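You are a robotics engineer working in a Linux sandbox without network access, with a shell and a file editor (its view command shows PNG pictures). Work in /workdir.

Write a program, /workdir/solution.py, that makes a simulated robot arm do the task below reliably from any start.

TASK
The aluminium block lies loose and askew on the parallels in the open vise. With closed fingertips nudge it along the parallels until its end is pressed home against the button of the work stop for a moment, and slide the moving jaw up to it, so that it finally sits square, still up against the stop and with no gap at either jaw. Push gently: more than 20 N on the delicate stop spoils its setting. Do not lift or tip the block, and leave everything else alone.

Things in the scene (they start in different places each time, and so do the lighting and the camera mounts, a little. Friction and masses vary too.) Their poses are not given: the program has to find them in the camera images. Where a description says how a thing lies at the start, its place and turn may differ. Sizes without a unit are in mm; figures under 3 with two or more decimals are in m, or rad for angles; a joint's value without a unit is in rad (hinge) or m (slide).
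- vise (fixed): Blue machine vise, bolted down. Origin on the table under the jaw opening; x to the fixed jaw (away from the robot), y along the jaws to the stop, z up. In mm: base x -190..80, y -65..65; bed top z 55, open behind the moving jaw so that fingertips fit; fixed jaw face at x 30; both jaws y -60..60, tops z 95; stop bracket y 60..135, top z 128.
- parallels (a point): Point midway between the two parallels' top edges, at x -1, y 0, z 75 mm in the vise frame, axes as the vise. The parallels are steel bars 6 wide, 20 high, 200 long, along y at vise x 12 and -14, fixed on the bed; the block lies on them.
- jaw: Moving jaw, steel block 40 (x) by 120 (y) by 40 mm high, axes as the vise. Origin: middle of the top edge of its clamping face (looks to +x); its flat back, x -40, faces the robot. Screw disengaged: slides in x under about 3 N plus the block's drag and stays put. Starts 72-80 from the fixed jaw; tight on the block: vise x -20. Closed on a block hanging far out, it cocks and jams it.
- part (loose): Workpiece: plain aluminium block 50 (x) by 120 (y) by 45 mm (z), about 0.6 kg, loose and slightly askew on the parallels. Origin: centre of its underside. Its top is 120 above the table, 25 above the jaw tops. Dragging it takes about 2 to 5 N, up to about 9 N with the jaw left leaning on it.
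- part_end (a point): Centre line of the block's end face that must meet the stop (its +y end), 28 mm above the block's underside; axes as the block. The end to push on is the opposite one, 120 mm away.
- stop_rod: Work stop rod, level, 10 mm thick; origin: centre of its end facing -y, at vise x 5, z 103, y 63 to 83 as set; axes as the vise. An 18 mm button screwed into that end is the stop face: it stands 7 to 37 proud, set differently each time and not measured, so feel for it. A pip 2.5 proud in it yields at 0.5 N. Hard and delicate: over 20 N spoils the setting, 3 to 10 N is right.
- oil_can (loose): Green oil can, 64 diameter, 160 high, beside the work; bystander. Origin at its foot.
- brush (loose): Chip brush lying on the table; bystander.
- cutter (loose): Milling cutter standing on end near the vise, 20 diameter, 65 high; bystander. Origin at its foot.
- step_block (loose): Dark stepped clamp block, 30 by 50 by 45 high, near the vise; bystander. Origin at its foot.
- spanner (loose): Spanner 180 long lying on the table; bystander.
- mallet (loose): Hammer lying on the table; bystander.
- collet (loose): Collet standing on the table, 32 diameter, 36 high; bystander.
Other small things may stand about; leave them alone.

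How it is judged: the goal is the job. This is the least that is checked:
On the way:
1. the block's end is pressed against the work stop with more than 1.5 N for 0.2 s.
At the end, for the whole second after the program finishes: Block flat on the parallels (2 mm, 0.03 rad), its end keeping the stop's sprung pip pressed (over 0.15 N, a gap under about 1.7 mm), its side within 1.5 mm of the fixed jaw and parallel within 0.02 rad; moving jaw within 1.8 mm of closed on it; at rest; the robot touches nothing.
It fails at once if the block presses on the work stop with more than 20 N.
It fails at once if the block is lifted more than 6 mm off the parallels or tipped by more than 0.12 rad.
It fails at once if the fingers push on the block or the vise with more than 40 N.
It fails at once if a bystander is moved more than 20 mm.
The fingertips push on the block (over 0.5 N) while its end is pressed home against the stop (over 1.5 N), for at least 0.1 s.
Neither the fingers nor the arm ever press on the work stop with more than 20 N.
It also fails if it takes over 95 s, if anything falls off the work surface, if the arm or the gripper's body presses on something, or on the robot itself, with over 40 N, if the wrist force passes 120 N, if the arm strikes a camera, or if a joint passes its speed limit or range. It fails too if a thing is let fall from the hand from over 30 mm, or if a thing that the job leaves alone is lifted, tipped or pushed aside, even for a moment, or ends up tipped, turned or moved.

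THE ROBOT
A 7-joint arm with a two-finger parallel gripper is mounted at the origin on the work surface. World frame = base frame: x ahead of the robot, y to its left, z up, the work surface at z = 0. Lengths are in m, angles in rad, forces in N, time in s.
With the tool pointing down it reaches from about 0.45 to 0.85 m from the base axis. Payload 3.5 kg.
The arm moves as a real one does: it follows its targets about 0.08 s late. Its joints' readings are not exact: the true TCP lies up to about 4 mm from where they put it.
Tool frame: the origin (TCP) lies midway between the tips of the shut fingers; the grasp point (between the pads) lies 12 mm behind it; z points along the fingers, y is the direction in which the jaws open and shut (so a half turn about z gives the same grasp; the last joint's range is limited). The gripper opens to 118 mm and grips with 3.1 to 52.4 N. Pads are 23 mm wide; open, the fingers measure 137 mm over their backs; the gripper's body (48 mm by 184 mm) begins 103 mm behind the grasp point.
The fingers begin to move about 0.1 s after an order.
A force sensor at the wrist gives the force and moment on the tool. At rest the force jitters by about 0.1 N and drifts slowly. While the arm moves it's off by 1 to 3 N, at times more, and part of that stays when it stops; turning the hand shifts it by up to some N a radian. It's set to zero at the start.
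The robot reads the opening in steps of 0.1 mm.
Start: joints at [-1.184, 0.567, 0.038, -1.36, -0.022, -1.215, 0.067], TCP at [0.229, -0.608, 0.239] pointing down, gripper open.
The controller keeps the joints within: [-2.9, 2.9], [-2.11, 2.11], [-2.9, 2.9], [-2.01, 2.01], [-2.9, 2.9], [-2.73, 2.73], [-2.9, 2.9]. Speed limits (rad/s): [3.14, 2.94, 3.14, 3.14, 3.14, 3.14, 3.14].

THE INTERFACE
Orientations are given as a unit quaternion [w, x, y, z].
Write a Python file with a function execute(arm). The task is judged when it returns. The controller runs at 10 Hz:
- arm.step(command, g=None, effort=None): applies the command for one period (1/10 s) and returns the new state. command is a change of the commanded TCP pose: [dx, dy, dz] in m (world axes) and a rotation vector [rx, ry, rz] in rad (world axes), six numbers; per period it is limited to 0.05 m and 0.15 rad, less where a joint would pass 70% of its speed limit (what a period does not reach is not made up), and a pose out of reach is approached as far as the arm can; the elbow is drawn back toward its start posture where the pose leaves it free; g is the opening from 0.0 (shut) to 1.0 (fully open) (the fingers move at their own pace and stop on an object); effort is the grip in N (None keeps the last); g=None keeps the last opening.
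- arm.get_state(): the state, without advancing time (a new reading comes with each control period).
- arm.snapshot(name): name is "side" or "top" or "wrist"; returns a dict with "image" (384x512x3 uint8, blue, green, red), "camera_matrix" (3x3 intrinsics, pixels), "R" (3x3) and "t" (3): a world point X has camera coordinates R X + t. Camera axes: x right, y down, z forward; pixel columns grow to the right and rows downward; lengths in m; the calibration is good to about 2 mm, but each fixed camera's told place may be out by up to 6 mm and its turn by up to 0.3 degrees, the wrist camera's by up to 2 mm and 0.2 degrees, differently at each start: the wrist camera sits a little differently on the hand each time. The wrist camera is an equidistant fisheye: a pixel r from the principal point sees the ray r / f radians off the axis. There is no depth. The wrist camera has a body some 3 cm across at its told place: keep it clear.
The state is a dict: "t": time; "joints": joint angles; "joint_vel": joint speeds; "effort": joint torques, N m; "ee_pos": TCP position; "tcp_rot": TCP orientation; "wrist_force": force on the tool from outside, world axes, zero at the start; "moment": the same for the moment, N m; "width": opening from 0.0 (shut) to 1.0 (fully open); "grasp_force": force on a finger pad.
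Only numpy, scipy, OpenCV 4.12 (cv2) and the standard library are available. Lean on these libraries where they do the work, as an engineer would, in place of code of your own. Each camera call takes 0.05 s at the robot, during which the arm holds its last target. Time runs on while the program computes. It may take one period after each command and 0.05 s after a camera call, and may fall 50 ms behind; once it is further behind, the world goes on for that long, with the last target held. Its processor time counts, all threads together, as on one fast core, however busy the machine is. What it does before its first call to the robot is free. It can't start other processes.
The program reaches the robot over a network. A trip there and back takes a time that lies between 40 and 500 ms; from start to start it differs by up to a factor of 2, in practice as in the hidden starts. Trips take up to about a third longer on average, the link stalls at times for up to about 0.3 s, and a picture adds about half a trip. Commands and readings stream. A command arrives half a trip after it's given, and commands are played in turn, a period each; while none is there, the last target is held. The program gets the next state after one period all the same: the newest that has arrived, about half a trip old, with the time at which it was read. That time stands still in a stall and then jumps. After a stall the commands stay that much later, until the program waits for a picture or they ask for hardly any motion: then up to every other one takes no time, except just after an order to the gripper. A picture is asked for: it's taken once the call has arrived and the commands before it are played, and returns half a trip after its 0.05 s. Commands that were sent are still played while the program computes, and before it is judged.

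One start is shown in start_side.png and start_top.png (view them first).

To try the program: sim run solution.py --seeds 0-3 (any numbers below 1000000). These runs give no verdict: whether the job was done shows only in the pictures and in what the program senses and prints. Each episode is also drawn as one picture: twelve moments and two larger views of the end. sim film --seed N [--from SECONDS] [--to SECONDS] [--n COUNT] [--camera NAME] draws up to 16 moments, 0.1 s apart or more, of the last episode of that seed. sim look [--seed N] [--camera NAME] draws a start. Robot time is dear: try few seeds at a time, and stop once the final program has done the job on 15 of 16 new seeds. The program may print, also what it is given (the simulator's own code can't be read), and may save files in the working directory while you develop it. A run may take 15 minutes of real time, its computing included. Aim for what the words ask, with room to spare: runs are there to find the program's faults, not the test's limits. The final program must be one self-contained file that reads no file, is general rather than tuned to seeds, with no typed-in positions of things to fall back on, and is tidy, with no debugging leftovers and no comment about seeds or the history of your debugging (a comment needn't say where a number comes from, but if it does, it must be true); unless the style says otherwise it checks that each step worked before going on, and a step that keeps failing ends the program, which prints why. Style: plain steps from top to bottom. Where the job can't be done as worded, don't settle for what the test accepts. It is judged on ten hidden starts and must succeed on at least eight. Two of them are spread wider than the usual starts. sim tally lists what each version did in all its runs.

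View /workdir/start_side.png

View /workdir/start_top.png

```bash
cd /workdir; ls -la; sim --help; sim run --help; sim film --help; sim look --help; python3 -V; nproc
```

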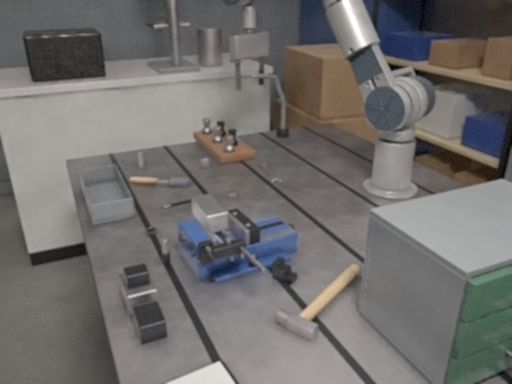

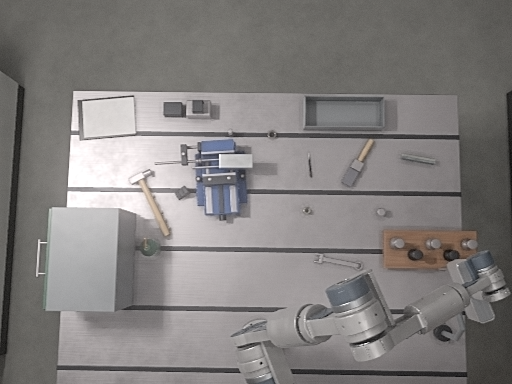

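```text
total 508
drwxr-xr-x  3 agent agent   4096 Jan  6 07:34 .
drwxr-xr-x 23 root  root    4096 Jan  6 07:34 ..
drwxr-xr-x  2 agent agent   4096 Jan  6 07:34 pics
-rw-r--r--  1 agent agent 251223 Jan  1  1970 start_side.png
-rw-r--r--  1 agent agent 252463 Jan  1  1970 start_top.png
usage: sim [-h] {run,look,film,tally} ...

positional arguments:
  {run,look,film,tally}

options:
  -h, --help            show this help message and exit
usage: sim run [-h] [--seeds SEEDS] [--film] program

positional arguments:
  program

options:
  -h, --help     show this help message and exit
  --seeds SEEDS
  --film
usage: sim film [-h] [--seed SEED] [--from START] [--to STOP] [--n N]
                [--camera CAMERA]

options:
  -h, --help       show this help message and exit
  --seed SEED
  --from START
  --to STOP
  --n N
  --camera CAMERA
usage: sim look [-h] [--seed SEED] [--camera CAMERA]

options:
  -h, --help       show this help message and exit
  --seed SEED
  --camera CAMERA
Python 3.13.15
4
```

```bash
cd /workdir; for s in 0 1 2 3; do sim look --seed $s; done; sim look --seed 0 --camera wrist; ls pics; python3 -c "import cv2,scipy,numpy;print(cv2.__version__,scipy.__version__,numpy.__version__)"; pip list 2>/dev/null
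```

```text
picture: /workdir/pics/look_1.png
picture: /workdir/pics/look_2.png
picture: /workdir/pics/look_3.png
picture: /workdir/pics/look_4.png
picture: /workdir/pics/look_5.png
look_1.png
look_2.png
look_3.png
look_4.png
look_5.png
4.12.0 1.16.1 2.3.5
```

View /workdir/pics/look_1.png

View /workdir/pics/look_2.png

View /workdir/pics/look_3.png

View /workdir/pics/look_5.png

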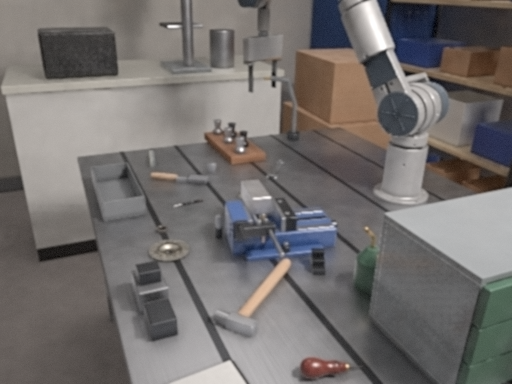

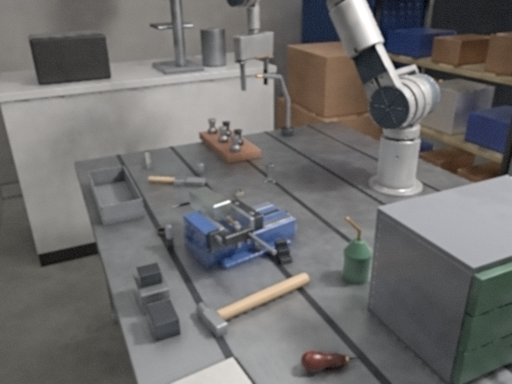

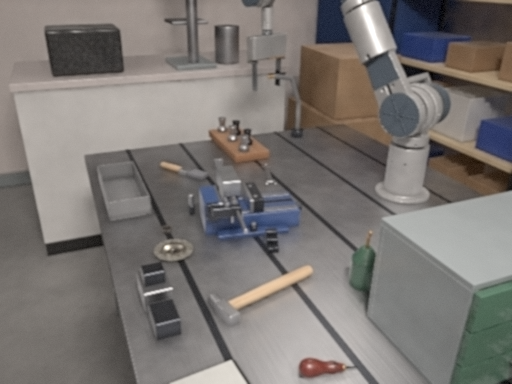

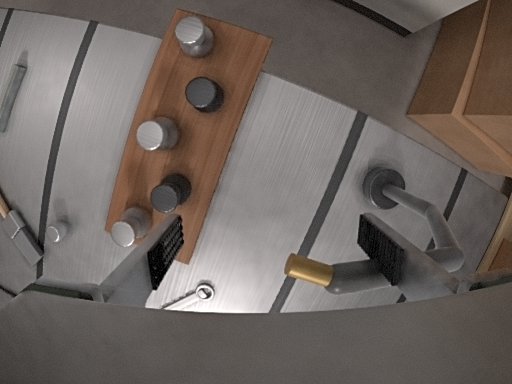

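```bash
cd /workdir; mkdir -p dev; for s in 0 1 2 3 4 5 6 7 8 9 10 11; do sim look --seed $s --camera top; done
cat > dev/p0.py <<'E'
import numpy as np, pickle
def execute(arm):
    s=arm.get_state(); print(s)
    d={}
    for n in ("top","side","wrist"):
        d[n]=arm.snapshot(n); print(n,{k:v for k,v in d[n].items() if k!='image'}, arm.get_state()['t'])
    d['s']=s
    pickle.dump(d,open('/workdir/dev/p0.pkl','wb'))
    for i in range(5): print(arm.step([0]*6)['t'])
E
sim run dev/p0.py --seeds 0
```

```text
picture: /workdir/pics/look_6.png
picture: /workdir/pics/look_7.png
picture: /workdir/pics/look_8.png
picture: /workdir/pics/look_9.png
picture: /workdir/pics/look_10.png
picture: /workdir/pics/look_11.png
picture: /workdir/pics/look_12.png
picture: /workdir/pics/look_13.png
picture: /workdir/pics/look_14.png
picture: /workdir/pics/look_15.png
picture: /workdir/pics/look_16.png
picture: /workdir/pics/look_17.png
seed 0: ran (2.35 s)
  peaks (forces smoothed over 0.04 s; joint_speed as a share of its limit): {'wrist_N': 0.11, 'joint_speed': 0.0}
  printed:
    {'t': 0.0, 'joints': array([-1.18421603,  0.56743235,  0.03863675, -1.36060294, -0.02201243,
           -1.21534103,  0.06703029]), 'joint_vel': array([-9.29850200e-04, -1.68627023e-04, -2.36793182e-04,  8.87734856e-05,
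            1.26403961e-04,  1.49170808e-03,  1.65439883e-04]), 'effort': array([-6.81588668e-02, -5.49307285e+01, -1.66908636e+00,  1.52341203e+01,
           -5.95193202e-01,  1.89457743e-03,  6.59740357e-02]), 'ee_pos': array([ 0.2288008 , -0.60809165,  0.23776649]), 'tcp_rot': array([-4.08646696e-04,  8.22226008e-01, -5.69160716e-01, -5.50877605e-04]), 'wrist_force': array([0., 0., 0.]), 'moment': array([-0.00235018, -0.00152018, -0.00353504]), 'grasp_force': 0.0, 'width': 0.9999575983717776}
    top {'camera_matrix': array([[512.66710513,   0.        , 255.88595961],
           [  0.        , 512.66710513, 193.6178332 ],
           [  0.        ,   0.        ,   1.        ]]), 'R': array([[-7.34091427e-03, -9.99972916e-01,  5.28237383e-04],
           [-9.94077374e-01,  7.24035443e-03, -1.08433169e-01],
           [ 1.08426407e-01, -1.32110743e-03, -9.94103601e-01]]), 't': array([0.00925435, 0.5359107 , 1.86777143])} 0.1333
    side {'camera_matrix': array([[466.3054379 ,   0.        , 250.84177234],
           [  0.        , 466.3054379 , 193.63781066],
           [  0.        ,   0.        ,   1.        ]]), 'R': array([[-0.92118111,  0.3886697 ,  0.01900587],
           [ 0.1439906 ,  0.38583088, -0.91126354],
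           [-0.36151358, -0.83670209, -0.4113849 ]]), 't': array([ 4.86707992e-01, -3.35360246e-04,  1.52746412e+00])} 0.2667
    wrist {'camera_matrix': array([[297.31863964,   0.        , 255.37366206],
           [  0.        , 297.31863964, 191.51102044],
           [  0.        ,   0.        ,   1.        ]]), 'R': array([[-9.35884878e-01, -3.52305653e-01,  4.71271509e-04],
           [-3.43724147e-01,  9.13380292e-01,  2.18151676e-01],
           [-7.72865187e-02,  2.04002867e-01, -9.75914763e-01]]), 't': array([0.00944109, 0.60604867, 0.5675138 ])} 0.4583
    0.5667
    0.65
    0.7167
    0.8667
    0.9583
seed 0 drawn, picture: /workdir/pics/film_1_0.png
1 run
```

```bash
cd /workdir; python3 -c "
import cv2,numpy as np
ims=[cv2.resize(cv2.imread(f'pics/look_{i}.png')[90:290,110:360],None,fx=2,fy=2,interpolation=cv2.INTER_CUBIC) for i in range(6,18)]
cv2.imwrite('dev/m.png',np.vstack([np.hstack(ims[i:i+4]) for i in (0,4,8)]))"
```

View /workdir/dev/m.png

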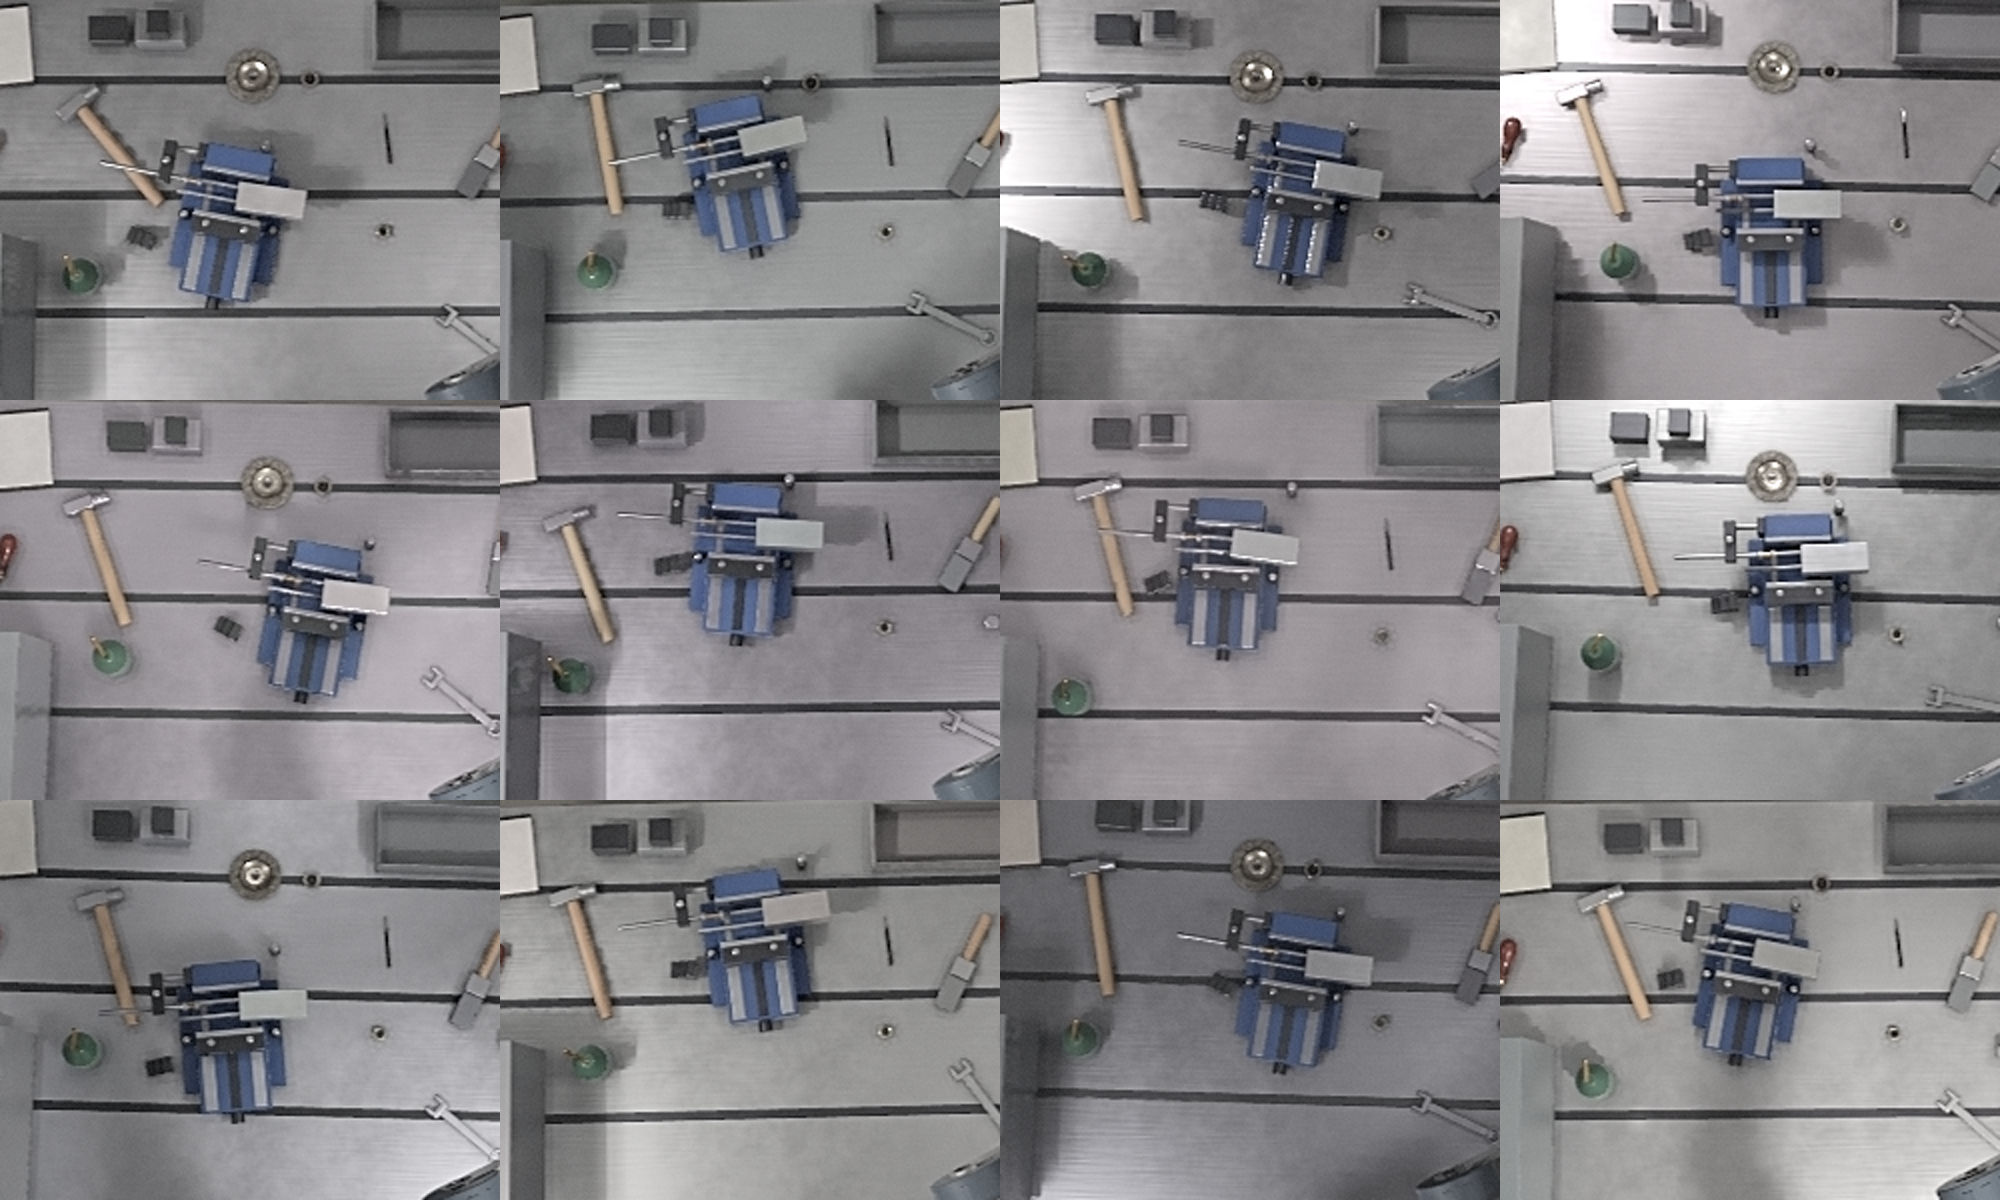

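```bash
cd /workdir; cat > dev/a.py <<'E'
import pickle,numpy as np,cv2
from scipy.spatial.transform import Rotation as Ro
d=pickle.load(open('dev/p0.pkl','rb'))
s=d['s'];w=d['wrist'];Rt=Ro.from_quat(s['tcp_rot'],scalar_first=True).as_matrix()
print(Rt.T@(-w['R'].T@w['t']-s['ee_pos']),'\n',(w['R']@Rt).round(3))
t=d['top'];print(-t['R'].T@t['t'], -d['side']['R'].T@d['side']['t'])
def back(c,uv,z):
    K=c['camera_matrix'];r=np.c_[(uv-K[:2,2])/K[0,0],np.ones(len(uv))]@c['R'];o=-c['R'].T@c['t']
    return o+r*((z-o[2])/r[:,2])[:,None]
out=[]
for i in range(6,18):
    im=cv2.imread(f'pics/look_{i}.png').astype(float)
    b=(im[...,0]-im[...,2])/(im.sum(2)+30)*3
    m=(b>0.35).astype(np.uint8)
    out.append(np.clip(b*300,0,255).astype(np.uint8))
    mm=cv2.morphologyEx(m,cv2.MORPH_CLOSE,np.ones((15,15),np.uint8))
    n,l,st,_=cv2.connectedComponentsWithStats(mm);k=1+st[1:,4].argmax()
    v,u=np.nonzero((l==k)&(m>0));P=back(t,np.c_[u,v],0.04)[:,:2]
    print(cv2.minAreaRect((P*1000).astype(np.float32)))
cv2.imwrite('dev/m.png',np.vstack([np.hstack(out[i:i+4]) for i in (0,4,8)]))
E
python3 dev/a.py
```

View /workdir/dev/m.png

```text
[ 0.06529017 -0.00976454 -0.18395288] 
 [[ 0.     1.    -0.001]
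 [-0.976  0.    -0.217]
 [-0.217  0.001  0.976]]
[0.33028889 0.00784144 1.91486391] [1.00059352 1.08899317 0.61881977]
((508.12933349609375, 122.13334655761719), (179.62977600097656, 280.8703918457031), 79.39924621582031)
((597.1904907226562, 105.08807373046875), (278.05889892578125, 185.31072998046875), 12.010807037353516)
((546.6491088867188, -7.546745300292969), (172.01437377929688, 277.84136962890625), 79.31602478027344)
((486.91668701171875, 44.11750411987305), (171.7836456298828, 272.7731018066406), 89.99002838134766)
((511.9527587890625, -36.69017028808594), (173.249755859375, 272.90380859375), 76.23181915283203)
((625.5235595703125, 91.36201477050781), (191.28005981445312, 285.73980712890625), 81.29202270507812)
((718.4473876953125, 158.23765563964844), (11.805710792541504, 2.379572868347168), 70.91693878173828)
((563.920166015625, -7.461334228515625), (275.0869445800781, 175.9478302001953), 1.5497446060180664)
((478.4688720703125, 116.25778198242188), (275.84857177734375, 178.4569091796875), 4.040831089019775)
((649.5867919921875, 72.28240203857422), (277.7128601074219, 181.3312530517578), 2.1921043395996094)
((573.4232788085938, 4.461814880371094), (171.69644165039062, 268.1028137207031), 80.46913146972656)
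((584.86865234375, 81.72299194335938), (173.2041015625, 263.567138671875), 79.4109115600586)
```

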